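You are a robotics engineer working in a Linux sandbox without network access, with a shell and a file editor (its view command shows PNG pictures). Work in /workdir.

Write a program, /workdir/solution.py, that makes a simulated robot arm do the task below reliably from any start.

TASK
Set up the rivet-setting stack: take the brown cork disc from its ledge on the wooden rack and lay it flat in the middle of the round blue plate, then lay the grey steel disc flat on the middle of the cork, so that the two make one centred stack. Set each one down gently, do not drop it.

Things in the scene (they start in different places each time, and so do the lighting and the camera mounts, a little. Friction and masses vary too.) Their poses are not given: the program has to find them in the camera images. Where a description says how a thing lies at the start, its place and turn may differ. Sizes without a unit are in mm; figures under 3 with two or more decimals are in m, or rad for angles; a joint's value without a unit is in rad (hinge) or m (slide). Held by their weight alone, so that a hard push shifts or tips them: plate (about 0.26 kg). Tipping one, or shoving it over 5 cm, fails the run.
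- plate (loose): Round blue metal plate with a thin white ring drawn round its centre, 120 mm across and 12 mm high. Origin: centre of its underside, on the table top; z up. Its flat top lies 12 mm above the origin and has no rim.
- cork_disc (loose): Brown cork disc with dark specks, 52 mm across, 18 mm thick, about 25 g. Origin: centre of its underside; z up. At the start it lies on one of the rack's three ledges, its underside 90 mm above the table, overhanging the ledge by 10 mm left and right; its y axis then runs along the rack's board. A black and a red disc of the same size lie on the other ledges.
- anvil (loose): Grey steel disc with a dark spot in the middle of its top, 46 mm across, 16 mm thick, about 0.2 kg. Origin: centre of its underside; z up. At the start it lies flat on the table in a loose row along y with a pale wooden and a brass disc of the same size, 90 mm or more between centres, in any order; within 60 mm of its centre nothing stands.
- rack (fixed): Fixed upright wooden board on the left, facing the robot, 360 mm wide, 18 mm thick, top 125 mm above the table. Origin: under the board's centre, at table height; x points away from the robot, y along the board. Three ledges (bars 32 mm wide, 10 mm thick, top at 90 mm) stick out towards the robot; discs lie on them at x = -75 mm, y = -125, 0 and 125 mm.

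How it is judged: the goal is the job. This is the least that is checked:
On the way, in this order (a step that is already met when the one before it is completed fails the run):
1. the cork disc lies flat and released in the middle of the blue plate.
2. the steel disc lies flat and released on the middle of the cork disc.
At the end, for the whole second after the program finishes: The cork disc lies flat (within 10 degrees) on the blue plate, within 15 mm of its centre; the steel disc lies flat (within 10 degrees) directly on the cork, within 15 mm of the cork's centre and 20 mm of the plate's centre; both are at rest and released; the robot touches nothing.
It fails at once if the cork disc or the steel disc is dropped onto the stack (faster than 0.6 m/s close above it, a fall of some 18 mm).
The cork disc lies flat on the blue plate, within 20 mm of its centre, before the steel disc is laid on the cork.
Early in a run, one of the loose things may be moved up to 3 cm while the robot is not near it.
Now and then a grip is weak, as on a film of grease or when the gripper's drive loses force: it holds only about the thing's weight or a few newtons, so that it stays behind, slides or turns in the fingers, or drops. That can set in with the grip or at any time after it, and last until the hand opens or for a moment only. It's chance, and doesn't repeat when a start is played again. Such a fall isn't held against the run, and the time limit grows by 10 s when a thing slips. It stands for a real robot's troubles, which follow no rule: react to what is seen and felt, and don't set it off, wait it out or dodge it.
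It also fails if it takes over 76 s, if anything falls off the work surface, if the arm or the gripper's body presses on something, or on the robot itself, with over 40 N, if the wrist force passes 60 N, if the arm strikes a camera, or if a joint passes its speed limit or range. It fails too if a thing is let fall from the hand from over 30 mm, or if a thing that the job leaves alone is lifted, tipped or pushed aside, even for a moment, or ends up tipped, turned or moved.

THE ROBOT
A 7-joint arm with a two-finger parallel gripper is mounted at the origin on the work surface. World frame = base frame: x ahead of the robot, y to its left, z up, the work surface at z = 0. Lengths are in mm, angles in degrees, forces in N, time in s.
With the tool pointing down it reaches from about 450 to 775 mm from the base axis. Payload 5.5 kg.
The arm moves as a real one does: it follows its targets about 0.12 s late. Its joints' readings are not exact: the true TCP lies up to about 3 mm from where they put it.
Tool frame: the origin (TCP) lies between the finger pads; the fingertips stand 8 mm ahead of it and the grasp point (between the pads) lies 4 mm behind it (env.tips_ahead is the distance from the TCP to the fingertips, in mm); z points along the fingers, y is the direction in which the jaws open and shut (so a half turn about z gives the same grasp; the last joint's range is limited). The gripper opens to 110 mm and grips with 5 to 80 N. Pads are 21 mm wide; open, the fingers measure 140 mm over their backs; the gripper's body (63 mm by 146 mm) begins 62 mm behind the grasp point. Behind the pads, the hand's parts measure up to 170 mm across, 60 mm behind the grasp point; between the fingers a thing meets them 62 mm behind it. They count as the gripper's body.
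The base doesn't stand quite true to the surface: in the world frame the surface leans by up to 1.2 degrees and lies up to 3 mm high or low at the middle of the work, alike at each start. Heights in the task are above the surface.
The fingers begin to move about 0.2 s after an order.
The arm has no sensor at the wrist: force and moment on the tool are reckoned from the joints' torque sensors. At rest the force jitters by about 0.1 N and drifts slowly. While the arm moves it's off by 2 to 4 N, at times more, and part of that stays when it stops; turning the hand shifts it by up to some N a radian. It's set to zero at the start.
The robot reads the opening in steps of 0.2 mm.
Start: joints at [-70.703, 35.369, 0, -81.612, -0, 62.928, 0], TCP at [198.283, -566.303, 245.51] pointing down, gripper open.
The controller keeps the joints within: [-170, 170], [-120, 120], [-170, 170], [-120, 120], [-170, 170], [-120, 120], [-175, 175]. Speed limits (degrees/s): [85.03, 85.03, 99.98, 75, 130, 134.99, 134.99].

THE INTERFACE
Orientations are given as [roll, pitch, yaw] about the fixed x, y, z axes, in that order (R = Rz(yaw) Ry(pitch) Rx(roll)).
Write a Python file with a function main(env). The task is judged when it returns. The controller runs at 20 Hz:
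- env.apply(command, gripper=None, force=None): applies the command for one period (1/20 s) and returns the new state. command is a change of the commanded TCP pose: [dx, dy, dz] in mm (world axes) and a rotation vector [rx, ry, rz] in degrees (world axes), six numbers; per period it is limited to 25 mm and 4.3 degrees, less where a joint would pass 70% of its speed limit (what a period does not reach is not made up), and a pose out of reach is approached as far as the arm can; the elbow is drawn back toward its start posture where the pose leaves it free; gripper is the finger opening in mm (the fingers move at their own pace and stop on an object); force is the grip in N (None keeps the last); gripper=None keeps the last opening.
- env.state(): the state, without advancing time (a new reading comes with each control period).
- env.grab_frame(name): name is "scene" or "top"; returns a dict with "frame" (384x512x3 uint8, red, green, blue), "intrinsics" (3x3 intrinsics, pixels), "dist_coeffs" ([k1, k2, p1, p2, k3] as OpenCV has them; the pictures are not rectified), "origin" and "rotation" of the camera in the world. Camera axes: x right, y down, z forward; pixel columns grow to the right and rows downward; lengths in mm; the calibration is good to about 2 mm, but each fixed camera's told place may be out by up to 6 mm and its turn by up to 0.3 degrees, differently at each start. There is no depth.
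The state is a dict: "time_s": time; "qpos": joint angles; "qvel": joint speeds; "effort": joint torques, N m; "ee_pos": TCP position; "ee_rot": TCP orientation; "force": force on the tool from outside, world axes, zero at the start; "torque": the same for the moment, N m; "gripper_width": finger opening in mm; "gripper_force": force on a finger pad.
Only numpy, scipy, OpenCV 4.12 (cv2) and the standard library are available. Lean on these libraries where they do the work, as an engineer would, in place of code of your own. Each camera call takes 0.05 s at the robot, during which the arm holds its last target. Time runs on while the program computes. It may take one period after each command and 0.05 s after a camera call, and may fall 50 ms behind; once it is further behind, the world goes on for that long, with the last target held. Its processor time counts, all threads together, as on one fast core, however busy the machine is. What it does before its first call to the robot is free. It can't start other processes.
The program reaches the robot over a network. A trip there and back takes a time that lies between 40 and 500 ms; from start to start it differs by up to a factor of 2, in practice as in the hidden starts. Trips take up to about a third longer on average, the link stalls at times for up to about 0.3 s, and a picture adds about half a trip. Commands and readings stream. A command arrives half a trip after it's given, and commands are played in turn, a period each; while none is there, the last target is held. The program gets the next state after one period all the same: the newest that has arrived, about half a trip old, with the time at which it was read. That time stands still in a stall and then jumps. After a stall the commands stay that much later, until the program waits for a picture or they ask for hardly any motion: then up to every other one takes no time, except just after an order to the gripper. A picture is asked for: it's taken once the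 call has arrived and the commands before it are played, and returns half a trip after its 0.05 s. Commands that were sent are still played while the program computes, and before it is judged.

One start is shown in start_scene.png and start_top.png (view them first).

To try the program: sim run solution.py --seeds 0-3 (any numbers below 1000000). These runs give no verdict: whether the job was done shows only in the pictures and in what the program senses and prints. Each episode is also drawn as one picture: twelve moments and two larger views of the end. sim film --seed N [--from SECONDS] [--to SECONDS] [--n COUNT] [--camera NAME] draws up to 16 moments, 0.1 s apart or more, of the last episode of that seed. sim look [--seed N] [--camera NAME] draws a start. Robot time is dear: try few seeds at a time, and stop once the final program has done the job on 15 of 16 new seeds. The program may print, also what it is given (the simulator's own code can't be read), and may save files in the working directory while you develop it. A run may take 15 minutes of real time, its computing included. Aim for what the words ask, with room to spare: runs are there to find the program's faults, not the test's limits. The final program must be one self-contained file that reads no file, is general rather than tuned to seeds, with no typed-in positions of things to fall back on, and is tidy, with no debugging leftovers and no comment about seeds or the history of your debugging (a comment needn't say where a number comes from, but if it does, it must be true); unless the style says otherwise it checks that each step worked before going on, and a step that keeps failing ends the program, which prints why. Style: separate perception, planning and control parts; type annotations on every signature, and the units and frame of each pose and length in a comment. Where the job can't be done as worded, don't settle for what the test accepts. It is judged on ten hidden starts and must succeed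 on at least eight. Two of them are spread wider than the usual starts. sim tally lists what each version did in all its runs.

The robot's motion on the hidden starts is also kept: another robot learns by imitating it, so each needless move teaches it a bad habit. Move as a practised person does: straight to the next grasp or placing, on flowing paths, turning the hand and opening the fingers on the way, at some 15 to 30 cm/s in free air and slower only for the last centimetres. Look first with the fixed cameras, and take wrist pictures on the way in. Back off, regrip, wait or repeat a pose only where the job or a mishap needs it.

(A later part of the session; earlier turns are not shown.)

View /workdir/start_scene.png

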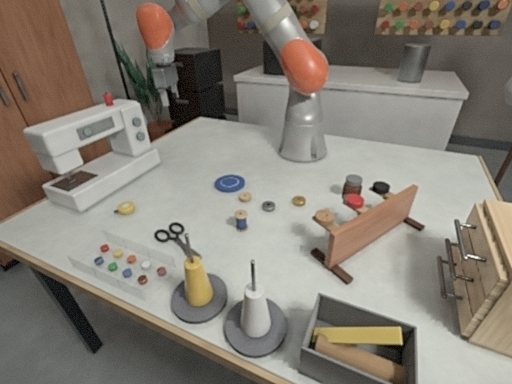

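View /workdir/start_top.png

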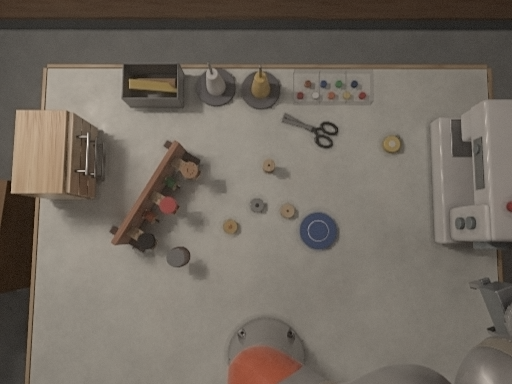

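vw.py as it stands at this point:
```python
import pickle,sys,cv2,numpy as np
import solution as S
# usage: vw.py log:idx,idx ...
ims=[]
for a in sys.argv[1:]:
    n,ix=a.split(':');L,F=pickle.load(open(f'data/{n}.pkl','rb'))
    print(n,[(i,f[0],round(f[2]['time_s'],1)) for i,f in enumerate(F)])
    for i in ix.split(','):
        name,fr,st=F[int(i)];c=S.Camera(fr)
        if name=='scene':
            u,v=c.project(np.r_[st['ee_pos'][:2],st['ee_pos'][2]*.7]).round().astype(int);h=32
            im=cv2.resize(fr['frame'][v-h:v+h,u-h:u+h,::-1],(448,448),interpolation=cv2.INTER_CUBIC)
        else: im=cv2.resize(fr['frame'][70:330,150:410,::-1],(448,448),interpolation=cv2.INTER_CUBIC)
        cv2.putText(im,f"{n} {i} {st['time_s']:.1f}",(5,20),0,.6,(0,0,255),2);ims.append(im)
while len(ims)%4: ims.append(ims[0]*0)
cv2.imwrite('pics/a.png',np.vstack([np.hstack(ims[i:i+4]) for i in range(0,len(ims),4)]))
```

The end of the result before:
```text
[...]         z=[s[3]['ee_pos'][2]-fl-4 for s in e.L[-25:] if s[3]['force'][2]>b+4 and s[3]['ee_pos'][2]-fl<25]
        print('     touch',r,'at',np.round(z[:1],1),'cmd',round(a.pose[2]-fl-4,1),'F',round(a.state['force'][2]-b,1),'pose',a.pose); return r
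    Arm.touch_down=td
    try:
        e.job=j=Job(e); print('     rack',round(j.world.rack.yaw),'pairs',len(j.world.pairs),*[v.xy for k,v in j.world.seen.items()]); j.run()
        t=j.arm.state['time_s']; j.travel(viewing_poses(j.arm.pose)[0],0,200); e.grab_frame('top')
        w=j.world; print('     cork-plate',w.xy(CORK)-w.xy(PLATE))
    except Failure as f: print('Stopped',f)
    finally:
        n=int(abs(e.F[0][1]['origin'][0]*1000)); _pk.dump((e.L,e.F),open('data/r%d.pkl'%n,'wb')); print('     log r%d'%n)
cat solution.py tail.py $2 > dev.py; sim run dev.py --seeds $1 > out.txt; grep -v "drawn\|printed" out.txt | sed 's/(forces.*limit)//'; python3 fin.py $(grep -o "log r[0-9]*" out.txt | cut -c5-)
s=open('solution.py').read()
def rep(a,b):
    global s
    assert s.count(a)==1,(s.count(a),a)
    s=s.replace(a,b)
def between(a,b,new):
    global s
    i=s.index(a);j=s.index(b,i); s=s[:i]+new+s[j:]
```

```bash
cd /workdir && sed -n '995,1100p' solution.py; cat out.txt | tail -50; python3 vw.py r413509:0,3,-2,-1
```

View /workdir/pics/a.png

```text
            # Steel that has come down beside the cork may have knocked it.
            gap = distance(world.xy(STEEL), world.xy(CORK))
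            knocked = disc is STEEL and CORK.radius < gap < 110.0
            if found and (not knocked or world.search(top, CORK, world.xy(CORK), False)):
                return
        if not found:
            raise Failure(f"the {disc.name} is not seen lying flat anywhere within reach")

    def next_move(self) -> Optional[tuple[Disc, Optional[Disc]]]:
        """The disc to move and the disc to lay it on (None: aside); None when all is done."""
        world = self.world
        if world.offset(CORK, PLATE) > self.CENTRED:
            return (STEEL, None) if world.seen[STEEL].height > 0.0 else (CORK, PLATE)
        return (STEEL, CORK) if world.offset(STEEL, CORK) > self.CENTRED else None

    def transfer(self, disc: Disc, base: Optional[Disc]) -> None:
        world = self.world
        self.approach(disc)
        self.grasp(disc)
        if base is CORK and world.offset(CORK, PLATE) > self.CENTRED:
            self.log("the cork disc is off centre and comes first")
            self.release()
            self.arm.wait_open()
            return
        if abs(self.arm.pose[4]) > SLIGHT_LEAN:
            base = None  # the arm would sweep too wide, so the disc is first brought into the open
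        self.set_down(disc, base)
        self.log(f"laid the {disc.name} " + (f"on the {base.name}" if base else "aside"))
        if base is PLATE:
            self.check_cork()
        else:
            self.draw_back(disc)

    def run(self) -> None:
        attempts = {CORK: 0, STEEL: 0}
        while move := self.next_move():
            disc, base = move
            attempts[disc] += 1
            if attempts[disc] > self.ATTEMPTS:
                raise Failure(f"the {disc.name} is not in place after {self.ATTEMPTS} attempts")
            try:
                self.transfer(disc, base)
            except Slip as slip:
                self.log(f"the {disc.name} slipped from the fingers")
                self.release()
                self.find_again(disc, slip)
        self.log("the stack stands")


def main(env: Any) -> None:
    try:
        Job(env).run()
    except Failure as failure:
        print(f"Stopped: {failure}.")
         rack 42 pairs 3 [ 379.3 -195.4] [694.  138.1] [482.6 -76.9]
         hand [-3.6 -0.2]
         4.7 scn cork disc ok [0.7 0.3] 0.76
         5.7 top plate ok [17.4  4.2] 0.89
         5.7 top steel disc NO [44.5 -0.5] 0.26
         touch True at [-0.6] cmd -1.0 F 13.4 pose [ 393.1 -191.6   27.4  221.7    0. ]
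      8.9 s  laid the cork disc on the plate
         9.1 top steel disc ok [-0.1  3.9] 1.07
         9.3 scn plate ok [-4.7 -0.8] 0.52
         9.3 scn cork disc ok [-1.4 -0.8] 0.65
     11.9 s  the steel disc slipped from the fingers
         search steel disc False [478.8 -73.2] 0.0 0.11
         12.4 scn steel disc NO [10.1 19. ] 0.23
         14.7 top plate ok [-0.   1.3] 1.13
         14.7 top steel disc ok [-28.   26.4] 1.2
         search steel disc True [450.8 -46.9] 0.0 1.2
         touch True at [-0.2] cmd -1.0 F 26.3 pose [ 393.1 -191.6   45.4  126.7    0. ]
     19.4 s  laid the steel disc on the cork disc
         20.8 scn steel disc ok [-6.6 -1. ] 0.57
     20.8 s  the stack stands
         cork-plate [ 0.  -1.3]
         log r413603
seed 21: ran (17.07 s, 0.07 s of it while the program computed)
  peaks (forces smoothed over 0.04 s; joint_speed as a share of its limit): {'wrist_N': 8.99, 'joint_speed': 0.48}
  printed:
         rack 26 pairs 3 [ 611.5 -251. ] [408.3 312.2] [378.6 215.2]
         hand [-0.  -2.4]
         5.0 scn cork disc ok [ 0.2 -0.6] 0.51
         6.0 top plate ok [ 0. -0.] 1.27
         6.0 top steel disc NO [ 33.3 -23.4] 0.45
         touch True at [-0.7] cmd -1.0 F 8.3 pose [ 611.5 -253.4   29.1  205.8    0. ]
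      9.8 s  laid the cork disc on the plate
         10.3 top steel disc NO [ 41.7 -20.3] 0.45
         10.6 scn plate ok [-0.9 -0.7] 0.59
         10.6 scn steel disc NO [-54.9 -28.7] 0.66
         10.6 scn cork disc ok [3.6 2.6] 0.81
         11.5 top steel disc NO [ 16.6 -28.4] 0.44
         search steel disc False [378.6 212.7] 0.0 0.2
         13.8 top plate ok [-0.7  0. ] 1.09
         search steel disc False [378.6 212.7] 0.0 1.09
         15.7 top plate ok [ 0. -0.] 1.09
         15.7 top steel disc NO [ 18.5 -29.1] 0.47
         search steel disc False [378.6 212.7] 0.0 0.2
    Stopped the steel disc is not seen lying flat anywhere within reach
         log r413509
seed 7 drawn, picture: /workdir/pics/film_54_7.png
seed 8 drawn, picture: /workdir/pics/film_54_8.png
seed 21 drawn, picture: /workdir/pics/film_54_21.png
seed 105 drawn, picture: /workdir/pics/film_54_105.png
4 run
r413509 [(0, 'top', 0.2), (1, 'scene', 0.5), (2, 'scene', 5.0), (3, 'top', 6.0), (4, 'top', 10.3), (5, 'scene', 10.6), (6, 'top', 11.5), (7, 'top', 13.8), (8, 'top', 15.7)]
```

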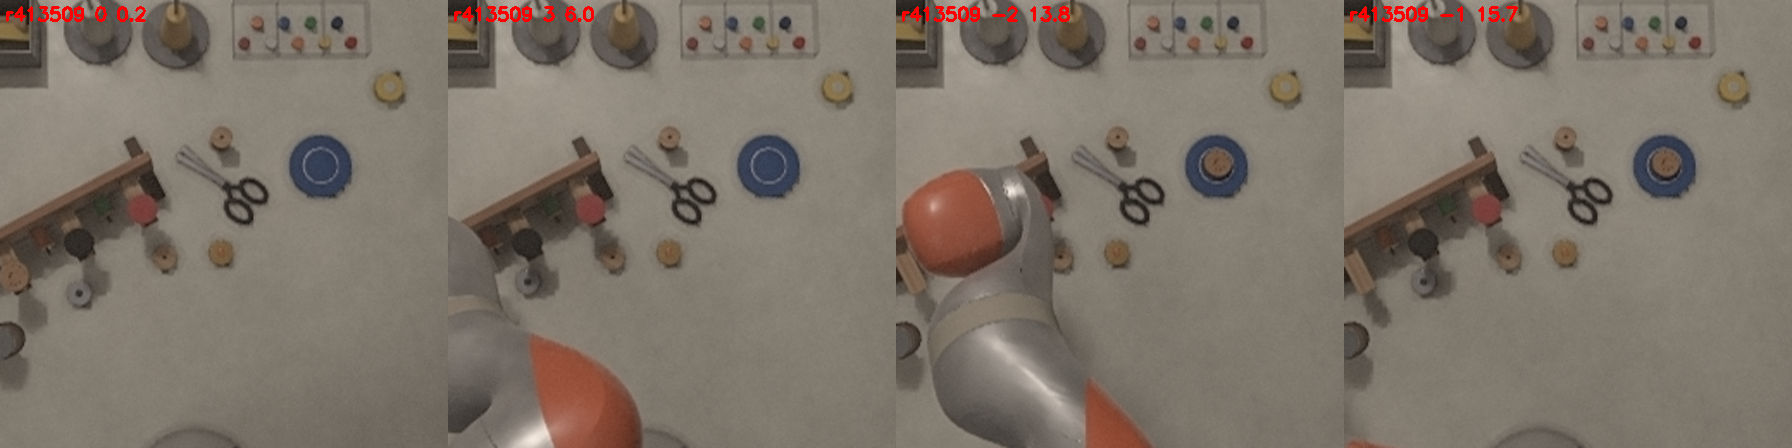

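```bash
cd /workdir && cat t11.py; echo ----; cat t13.py; cat > t15.py <<'E'
import pickle,cv2,numpy as np, solution as S
L,F=pickle.load(open('data/r413509.pkl','rb'))
ims=[]
for i in (0,3,8):
    n,fr,st=F[i];c=S.Camera(fr);p=S.Picture(c,fr['frame'],st)
    u,v=c.project(np.r_[395,215,16]).round().astype(int)
    ims.append(cv2.resize(fr['frame'][v-20:v+20,u-20:u+20,::-1],(480,480),interpolation=cv2.INTER_NEAREST))
    if i==8: np.set_printoptions(linewidth=200);print((p.luma[v-11:v+9,u-10:u+10]*100).astype(int))
cv2.imwrite('pics/a.png',np.clip(np.hstack(ims)*1.7,0,255))
E
python3 t15.py; ls data | wc -l
```

View /workdir/pics/a.png

```text
import pickle,glob,numpy as np,solution as S
np.set_printoptions(suppress=True,precision=1,linewidth=200)
# every logged top picture: search as if each disc had been lost somewhere unknown; list what is reported
for fn in sorted(glob.glob('data/r*.pkl')):
    L,F=pickle.load(open(fn,'rb'));w=S.World(F[0][1],F[1][1],F[1][2]);s0=dict(w.seen);out=[]
    for f in F[2:]:
        if f[0]!='top': continue
        t=w.picture('top',*f[1:])
        for d in (S.CORK,S.STEEL):
            w.seen=dict(s0);w.expect(d,np.array([250.,0]),0)
            if w.search(t,d,np.array([560.,-150]),True): out.append(f"{d.name[0]}{f[2]['time_s']:.0f}{w.xy(d).round().astype(int)}")
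    print(fn[5:12],'P',s0[S.PLATE].xy.round(),'S',s0[S.STEEL].xy.round(),*out)
----
import pickle,glob,numpy as np,solution as S,cv2
ims=[]
for fn in sorted(glob.glob('data/r*.pkl')):
    L,F=pickle.load(open(fn,'rb'));w=S.World(F[0][1],F[1][1],F[1][2]);t=w.first
    r=t.spots();u,v=w.seen[S.STEEL].pixel.astype(int);r[v-12:v+12,u-12:u+12]=0;o=t.find_among(S.STEEL,0,r,-1);col=[]
    for s in (w.seen[S.STEEL],o or w.seen[S.PLATE]):
        u,v=s.pixel.round().astype(int);im=cv2.resize(F[0][1]['frame'][v-14:v+15,u-14:u+15,::-1],(174,174),interpolation=cv2.INTER_CUBIC)
        cv2.putText(im,'%.2f'%t.fit(S.STEEL,s.xy,0,0)[1],(3,16),0,.6,(0,0,255),2);col.append(im)
    ims.append(np.vstack(col))
while len(ims)%10: ims.append(ims[0]*0)
cv2.imwrite('pics/a.png',np.vstack([np.hstack(ims[i:i+10]) for i in range(0,len(ims),10)]))
[[87 90 91 89 90 90 86 82 74 73 69 58 52 51 51 54 54 57 60 63]
 [89 91 90 88 89 88 79 74 70 81 68 57 51 46 46 49 53 56 60 62]
 [89 89 90 86 83 81 75 74 74 84 68 55 51 47 46 47 50 53 58 59]
 [89 89 89 84 81 78 77 78 77 78 68 56 52 51 48 47 48 52 55 57]
 [91 90 87 80 80 79 80 82 79 76 69 57 52 51 52 51 49 47 51 58]
 [90 91 87 77 79 78 79 81 80 76 69 60 54 53 53 54 48 44 50 52]
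 [90 90 86 77 77 77 79 80 72 63 58 55 54 53 55 56 51 43 49 52]
 [91 89 85 76 76 79 78 79 58 45 45 43 51 53 56 55 53 41 47 52]
 [91 88 82 75 78 79 80 77 50 39 40 36 49 54 57 56 53 41 45 50]
 [92 90 83 75 78 79 80 77 55 43 41 39 54 59 59 57 52 41 45 51]
 [92 90 85 76 78 79 78 77 71 62 56 57 64 64 63 58 50 40 45 52]
 [93 92 88 77 74 77 78 79 79 76 73 73 73 70 67 58 47 45 51 53]
 [94 92 88 80 73 75 78 79 80 81 80 76 76 73 68 56 47 50 54 56]
 [93 93 91 83 76 72 75 77 78 80 80 77 75 70 62 50 49 51 56 56]
 [92 91 92 86 81 74 71 75 76 78 78 74 70 59 52 49 53 56 57 59]
 [92 92 92 89 85 82 76 72 65 67 64 60 54 48 48 50 57 60 61 61]
 [92 92 91 89 88 86 81 75 62 54 51 50 49 50 51 53 60 64 64 62]
 [92 91 91 87 87 86 86 81 70 57 53 53 56 60 63 64 66 68 67 70]
 [93 91 92 89 87 86 87 86 83 76 71 72 73 76 79 81 81 80 78 80]
 [93 94 91 91 88 87 89 90 92 89 88 88 88 89 90 93 94 92 88 87]]
32
[ WARN:0@0.470] global loadsave.cpp:1063 imwrite_ Unsupported depth image for selected encoder is fallbacked to CV_8U.
```

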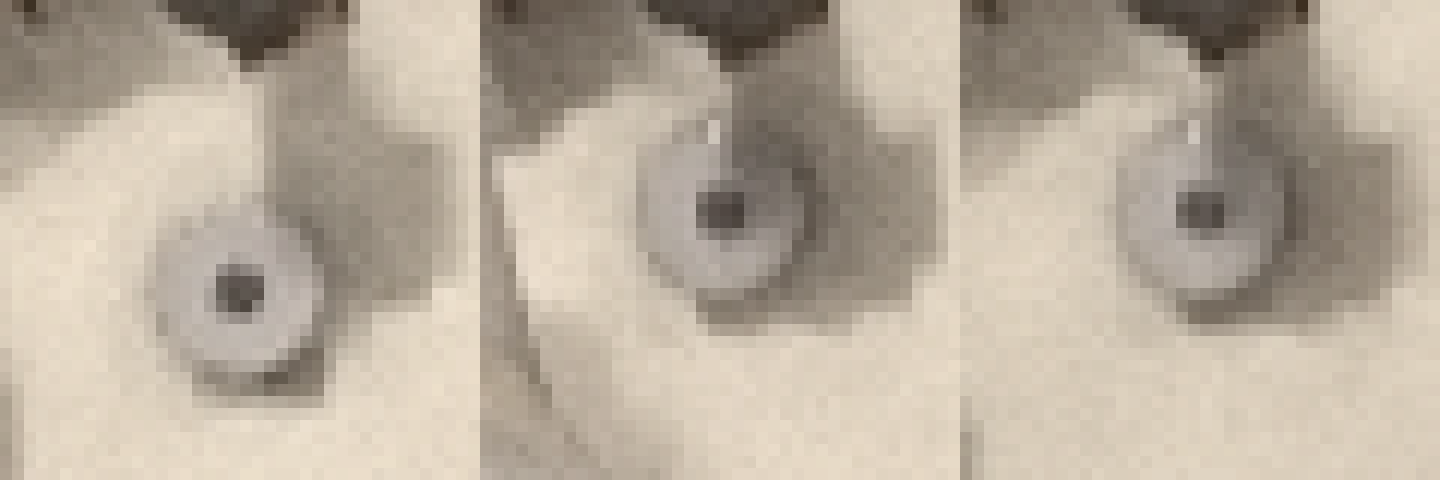

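```bash
cd /workdir && cat > t16.py <<'E'
import pickle,glob,numpy as np,solution as S,cv2
from scipy.ndimage import maximum_filter
rng=np.random.default_rng(0)
def mk(mode):
  def ds(self,disc,xy,height):
    if disc is not S.STEEL: return old(self,disc,xy,height)
    top=height+disc.thickness;rim=xy+disc.radius*S.circle(36)
    upper,lower=(self.camera.project(S.at_height(rim,h)) for h in (top,height))
    centre=self.camera.project(S.at_height(xy,top))
    normals=(np.roll(upper,-1,axis=0)-np.roll(upper,1,axis=0))@[[0,-1],[1,0]]
    normals*=np.sign(np.sum(normals*(upper-centre),axis=1,keepdims=True));normals/=np.linalg.norm(normals,axis=1,keepdims=True)
    outline=np.where(np.sum((lower-upper)*normals,1,keepdims=True)>0,lower,upper)
    face=centre+(upper[::2]-centre)*.65;spot=centre+(upper[::6]-centre)*.1
    def score(sh):
        sh=sh[:,None];edge=np.abs(np.sum(S.sample(self.luma_slope,outline+sh)*normals,axis=-1))
        luma=S.sample(self.luma,face+sh)+1e-3
        grey=S.greyness(S.sample(self.warmth,face+sh),S.sample(self.redness,face+sh)).mean(axis=1)
        sp=S.sample(self.luma,spot+sh).mean(axis=1)
        pc,rk,a,b=mode
        dark=np.clip(1-sp/np.percentile(luma,pc,axis=1),0,1)
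        if rk=='std': r=luma.std(axis=1)/luma.mean(axis=1)
        elif rk=='tv': r=np.abs(luma-np.roll(luma,1,axis=1)).mean(axis=1)/luma.mean(axis=1)
        elif rk=='slope': r=np.percentile(np.linalg.norm(S.sample(self.luma_slope,face+sh),axis=-1),60,axis=1)/luma.mean(axis=1)
        self.dbg=(r,dark)
        return grey*np.clip((a-r)/b,0,1)*(.6*np.tanh(edge/.05).mean(axis=1)+dark)
    return score
  return ds
old=S.Picture.disc_score
pos=[];sh=[];neg=[]
for fn in sorted(glob.glob('data/r*.pkl')):
    L,F=pickle.load(open(fn,'rb'));w=S.World(F[0][1],F[1][1],F[1][2]);t=w.first;s=w.seen[S.STEEL]
    pos.append((t,s.xy))
    for k in range(3):
        Y,X=np.mgrid[:384,:512];a=rng.uniform(0,360);d=(X-s.pixel[0])*np.cos(a)+(Y-s.pixel[1])*np.sin(a)-rng.uniform(-4,4)
        m=1-.35*np.clip(d/1.5+.5,0,1)*(np.hypot(X-s.pixel[0],Y-s.pixel[1])<22)
        sh.append((S.Picture(t.camera,F[0][1]['frame']*m[...,None],t.state),s.xy))
    r=t.spots()*t.in_view(16,125);u,v=s.pixel.astype(int);r[v-12:v+12,u-12:u+12]=0
    rows,cols=np.nonzero((r==maximum_filter(r,9))&(r>0.01))
    for p in np.c_[cols,rows][np.argsort(-r[rows,cols])[:6]]: neg.append((t,t.camera.locate(p,16)))
    if '413509' in fn:
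        real=[(w.picture('top',*F[i][1:]),np.array([398.,214])) for i in (3,4,8)]
np.set_printoptions(precision=2,suppress=True,linewidth=200)
for mode in [(15,'std',.18,.1),(15,'std',9,.1),(40,'std',9,.1),(15,'tv',.13,.05),(30,'tv',.13,.05),(50,'tv',.13,.05),(30,'slope',.12,.06),(50,'slope',.12,.06),(50,'slope',.09,.04)]:
    S.Picture.disc_score=mk(mode);print(mode)
    for n,D in (('pos',pos),('shadow',sh),('real',real),('neg',neg)):
        R=[]
        for t,xy in D:
            s,v=t.fit(S.STEEL,xy,0,8.);t.disc_score(S.STEEL,s.xy,0)(np.zeros((1,2)));R.append((v,t.dbg[0][0],S.distance(s.xy,xy)))
        R=np.array(R);o=np.argsort(R[:,0]*(-1 if n=='neg' else 1))[:7]
        print('  ',n,R[o,0],'rough',R[o,1],'err %.1f'%R[:,2].max() if n!='neg' else '')
E
python3 t16.py
```

```text
(15, 'std', 0.18, 0.1)
   pos [0.83 0.88 0.88 0.89 0.91 0.92 0.93] rough [0.09 0.03 0.02 0.04 0.02 0.02 0.02] err 0.7
   shadow [0.   0.02 0.04 0.04 0.06 0.06 0.07] rough [0.28 0.17 0.17 0.16 0.15 0.15 0.16] err 21.4
   real [0.21 0.33 0.34] rough [0.14 0.12 0.12] err 2.0
   neg [0.71 0.64 0.63 0.61 0.6  0.59 0.59] rough [0.06 0.07 0.1  0.08 0.08 0.08 0.09] 
(15, 'std', 9, 0.1)
   pos [0.88 0.88 0.89 0.91 0.92 0.93 0.95] rough [0.03 0.02 0.04 0.02 0.02 0.02 0.03] err 2.9
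   shadow [0.61 0.62 0.65 0.68 0.71 0.72 0.73] rough [0.21 0.18 0.15 0.21 0.25 0.18 0.21] err 5.3
   real [0.6  0.62 0.63] rough [0.16 0.13 0.14] err 2.6
   neg [0.9  0.89 0.85 0.78 0.71 0.7  0.68] rough [0.36 0.11 0.2  0.5  0.06 0.18 0.1 ] 
(40, 'std', 9, 0.1)
   pos [0.89 0.9  0.91 0.92 0.93 0.93 0.95] rough [0.02 0.03 0.04 0.02 0.02 0.02 0.03] err 3.5
   shadow [0.76 0.76 0.77 0.79 0.8  0.8  0.82] rough [0.21 0.19 0.17 0.18 0.2  0.24 0.22] err 5.9
   real [0.81 0.82 0.83] rough [0.14 0.16 0.14] err 3.5
   neg [1.03 0.99 0.95 0.95 0.94 0.77 0.74] rough [0.35 0.38 0.11 0.49 0.2  0.19 0.24] 
(15, 'tv', 0.13, 0.05)
   pos [0.88 0.88 0.89 0.91 0.92 0.93 0.95] rough [0.01 0.01 0.01 0.02 0.01 0.01 0.02] err 2.9
   shadow [0.61 0.62 0.65 0.68 0.7  0.72 0.73] rough [0.06 0.05 0.05 0.06 0.08 0.05 0.06] err 5.3
   real [0.6  0.62 0.63] rough [0.05 0.04 0.05] err 2.6
   neg [0.89 0.77 0.71 0.7  0.68 0.67 0.67] rough [0.08 0.08 0.03 0.07 0.07 0.06 0.05] 
(30, 'tv', 0.13, 0.05)
   pos [0.89 0.9  0.9  0.92 0.93 0.93 0.95] rough [0.01 0.01 0.01 0.02 0.01 0.01 0.02] err 3.5
   shadow [0.67 0.69 0.7  0.74 0.75 0.78 0.79] rough [0.06 0.05 0.06 0.06 0.06 0.05 0.06] err 4.7
   real [0.75 0.76 0.76] rough [0.04 0.05 0.05] err 2.6
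   neg [0.93 0.86 0.75 0.72 0.71 0.7  0.7 ] rough [0.08 0.08 0.07 0.03 0.08 0.06 0.06] 
(50, 'tv', 0.13, 0.05)
   pos [0.9  0.9  0.91 0.92 0.93 0.94 0.96] rough [0.01 0.01 0.01 0.02 0.01 0.01 0.02] err 3.5
   shadow [0.84 0.84 0.85 0.86 0.86 0.86 0.86] rough [0.06 0.06 0.06 0.06 0.06 0.06 0.06] err 4.8
   real [0.82 0.83 0.84] rough [0.05 0.05 0.05] err 3.9
   neg [0.96 0.88 0.79 0.75 0.73 0.73 0.73] rough [0.08 0.08 0.08 0.06 0.03 0.07 0.08] 
(30, 'slope', 0.12, 0.06)
   pos [0.89 0.9  0.9  0.92 0.93 0.93 0.95] rough [0.02 0.03 0.02 0.02 0.01 0.02 0.02] err 3.5
   shadow [0.67 0.69 0.7  0.74 0.75 0.78 0.78] rough [0.03 0.02 0.05 0.03 0.03 0.06 0.03] err 4.7
   real [0.75 0.76 0.76] rough [0.03 0.03 0.03] err 2.6
   neg [0.91 0.75 0.74 0.72 0.7  0.7  0.69] rough [0.06 0.06 0.06 0.06 0.06 0.06 0.06] 
(50, 'slope', 0.12, 0.06)
   pos [0.9  0.9  0.91 0.92 0.93 0.94 0.96] rough [0.02 0.03 0.02 0.02 0.01 0.02 0.02] err 3.5
   shadow [0.84 0.84 0.85 0.86 0.86 0.86 0.86] rough [0.03 0.03 0.03 0.03 0.04 0.04 0.03] err 4.8
   real [0.82 0.83 0.84] rough [0.03 0.03 0.04] err 3.9
   neg [1.   0.93 0.79 0.75 0.73 0.73 0.71] rough [0.06 0.06 0.06 0.05 0.06 0.06 0.06] 
(50, 'slope', 0.09, 0.04)
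   pos [0.9  0.9  0.91 0.92 0.93 0.94 0.96] rough [0.02 0.03 0.02 0.02 0.01 0.02 0.02] err 3.5
   shadow [0.84 0.84 0.85 0.86 0.86 0.86 0.86] rough [0.03 0.03 0.03 0.03 0.04 0.04 0.03] err 4.2
   real [0.82 0.83 0.84] rough [0.03 0.03 0.04] err 3.9
   neg [0.99 0.81 0.75 0.74 0.72 0.7  0.7 ] rough [0.05 0.05 0.05 0.05 0.04 0.05 0.05]
```

```bash
cd /workdir && python3 - <<'E'
s=open('t16.py').read()
i=s.index("        pc,rk,a,b=mode");j=s.index("        self.dbg")
s=s[:i]+'''        pc,pr,a,b,r0,r1,r2=mode
        A,B,C=(S.sample(self.luma,centre+(upper[::2]-centre)*k+sh)+1e-3 for k in (r0,r1,r2))
        dk=np.clip(1-A/B,0,1)
        dark=np.percentile(dk,pc,axis=1) if pc else dk.mean(axis=1)
        r=np.abs(1-C/B); r=np.percentile(r,pr,axis=1) if pr else r.mean(axis=1)
        if GATE: return np.clip(dark/.2,0,1)*grey*np.clip((a-r)/b,0,1)*(.6*np.tanh(edge/.05).mean(axis=1)+dark) if not setattr(self,'dbg',(r,dark)) else 0
'''+s[j:]
i=s.index("for mode in");j=s.index("\n",i)
s=s[:i]+"for GATE,mode in [(g,m) for g in (0,1) for m in [(25,0,.2,.1,.1,.48,.78),(25,50,.12,.07,.1,.48,.78),(25,50,.12,.07,.15,.48,.75),(0,50,.12,.07,.1,.48,.78)]]:"+s[j:]
s+='''
R=[(t.fit(S.STEEL,xy,0,8.),t) for t,xy in neg];R.sort(key=lambda r:-r[0][1]);ims=[]
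for (s,v),t in R[:10]:
    u,w=s.pixel.round().astype(int);im=cv2.resize(np.clip(t.luma[w-14:w+15,u-14:u+15]*200,0,255).astype('uint8'),(174,174),interpolation=cv2.INTER_CUBIC)
    cv2.putText(im,'%.2f'%v,(3,16),0,.6,255,2);ims.append(im)
cv2.imwrite('pics/a.png',np.hstack(ims))
'''
open('t17.py','w').write(s)
E
python3 t17.py
```

View /workdir/pics/a.png

```text
(25, 0, 0.2, 0.1, 0.1, 0.48, 0.78)
   pos [0.86 0.86 0.9  0.91 0.91 0.91 0.92] rough [0.04 0.05 0.03 0.03 0.03 0.03 0.02] err 2.6
   shadow [0.69 0.74 0.75 0.77 0.78 0.79 0.8 ] rough [0.06 0.07 0.04 0.05 0.06 0.02 0.08] err 5.3
   real [0.74 0.75 0.75] rough [0.06 0.05 0.05] err 2.9
   neg [0.7  0.66 0.66 0.63 0.62 0.62 0.61] rough [0.1  0.1  0.09 0.12 0.1  0.09 0.11] 
(25, 50, 0.12, 0.07, 0.1, 0.48, 0.78)
   pos [0.85 0.86 0.9  0.91 0.91 0.91 0.92] rough [0.03 0.05 0.02 0.03 0.03 0.02 0.01] err 2.6
   shadow [0.7  0.72 0.75 0.77 0.78 0.78 0.79] rough [0.04 0.05 0.04 0.04 0.04 0.05 0.01] err 5.3
   real [0.74 0.75 0.75] rough [0.05 0.04 0.05] err 2.9
   neg [0.73 0.66 0.61 0.59 0.58 0.58 0.58] rough [0.06 0.05 0.05 0.04 0.04 0.05 0.05] 
(25, 50, 0.12, 0.07, 0.15, 0.48, 0.75)
   pos [0.78 0.79 0.81 0.82 0.84 0.85 0.86] rough [0.02 0.02 0.03 0.03 0.03 0.02 0.03] err 2.7
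   shadow [0.67 0.68 0.71 0.73 0.74 0.75 0.76] rough [0.04 0.03 0.03 0.03 0.04 0.02 0.03] err 4.8
   real [0.7  0.71 0.72] rough [0.04 0.05 0.04] err 2.6
   neg [0.68 0.6  0.58 0.57 0.56 0.56 0.55] rough [0.06 0.05 0.05 0.05 0.04 0.05 0.06] 
(0, 50, 0.12, 0.07, 0.1, 0.48, 0.78)
   pos [0.87 0.88 0.91 0.91 0.92 0.93 0.94] rough [0.04 0.05 0.03 0.04 0.01 0.03 0.03] err 2.9
   shadow [0.78 0.79 0.81 0.83 0.83 0.84 0.86] rough [0.04 0.05 0.03 0.05 0.05 0.04 0.05] err 4.0
   real [0.75 0.76 0.77] rough [0.05 0.05 0.04] err 2.6
   neg [0.75 0.69 0.67 0.64 0.63 0.63 0.62] rough [0.06 0.05 0.05 0.05 0.05 0.04 0.04] 
(25, 0, 0.2, 0.1, 0.1, 0.48, 0.78)
   pos [0.86 0.86 0.9  0.91 0.91 0.91 0.92] rough [0.04 0.05 0.03 0.03 0.03 0.03 0.02] err 2.6
   shadow [0.69 0.74 0.75 0.77 0.78 0.79 0.8 ] rough [0.05 0.07 0.04 0.05 0.06 0.02 0.08] err 5.3
   real [0.74 0.75 0.75] rough [0.06 0.05 0.05] err 2.9
   neg [0.7  0.66 0.66 0.63 0.62 0.61 0.61] rough [0.1  0.1  0.09 0.12 0.1  0.11 0.1 ] 
(25, 50, 0.12, 0.07, 0.1, 0.48, 0.78)
   pos [0.85 0.86 0.9  0.91 0.91 0.91 0.92] rough [0.03 0.05 0.02 0.03 0.03 0.02 0.01] err 2.6
   shadow [0.7  0.72 0.75 0.77 0.78 0.78 0.79] rough [0.04 0.05 0.04 0.04 0.04 0.05 0.01] err 5.3
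   real [0.74 0.75 0.75] rough [0.05 0.04 0.05] err 2.9
   neg [0.73 0.66 0.61 0.59 0.58 0.58 0.58] rough [0.06 0.05 0.05 0.04 0.05 0.05 0.05] 
(25, 50, 0.12, 0.07, 0.15, 0.48, 0.75)
   pos [0.78 0.79 0.81 0.82 0.84 0.85 0.86] rough [0.02 0.02 0.03 0.03 0.03 0.02 0.03] err 2.7
   shadow [0.68 0.68 0.71 0.73 0.74 0.75 0.76] rough [0.03 0.02 0.03 0.03 0.04 0.02 0.03] err 4.8
   real [0.7  0.71 0.72] rough [0.04 0.05 0.04] err 2.6
   neg [0.68 0.6  0.58 0.57 0.56 0.56 0.55] rough [0.06 0.05 0.05 0.05 0.04 0.05 0.06] 
(0, 50, 0.12, 0.07, 0.1, 0.48, 0.78)
   pos [0.87 0.88 0.91 0.91 0.92 0.93 0.94] rough [0.04 0.05 0.03 0.04 0.01 0.03 0.03] err 2.9
   shadow [0.78 0.79 0.81 0.83 0.83 0.84 0.86] rough [0.04 0.05 0.03 0.05 0.05 0.04 0.05] err 4.0
   real [0.75 0.76 0.77] rough [0.05 0.05 0.04] err 2.6
   neg [0.75 0.69 0.67 0.64 0.63 0.63 0.61] rough [0.06 0.05 0.05 0.05 0.05 0.04 0.05]
```

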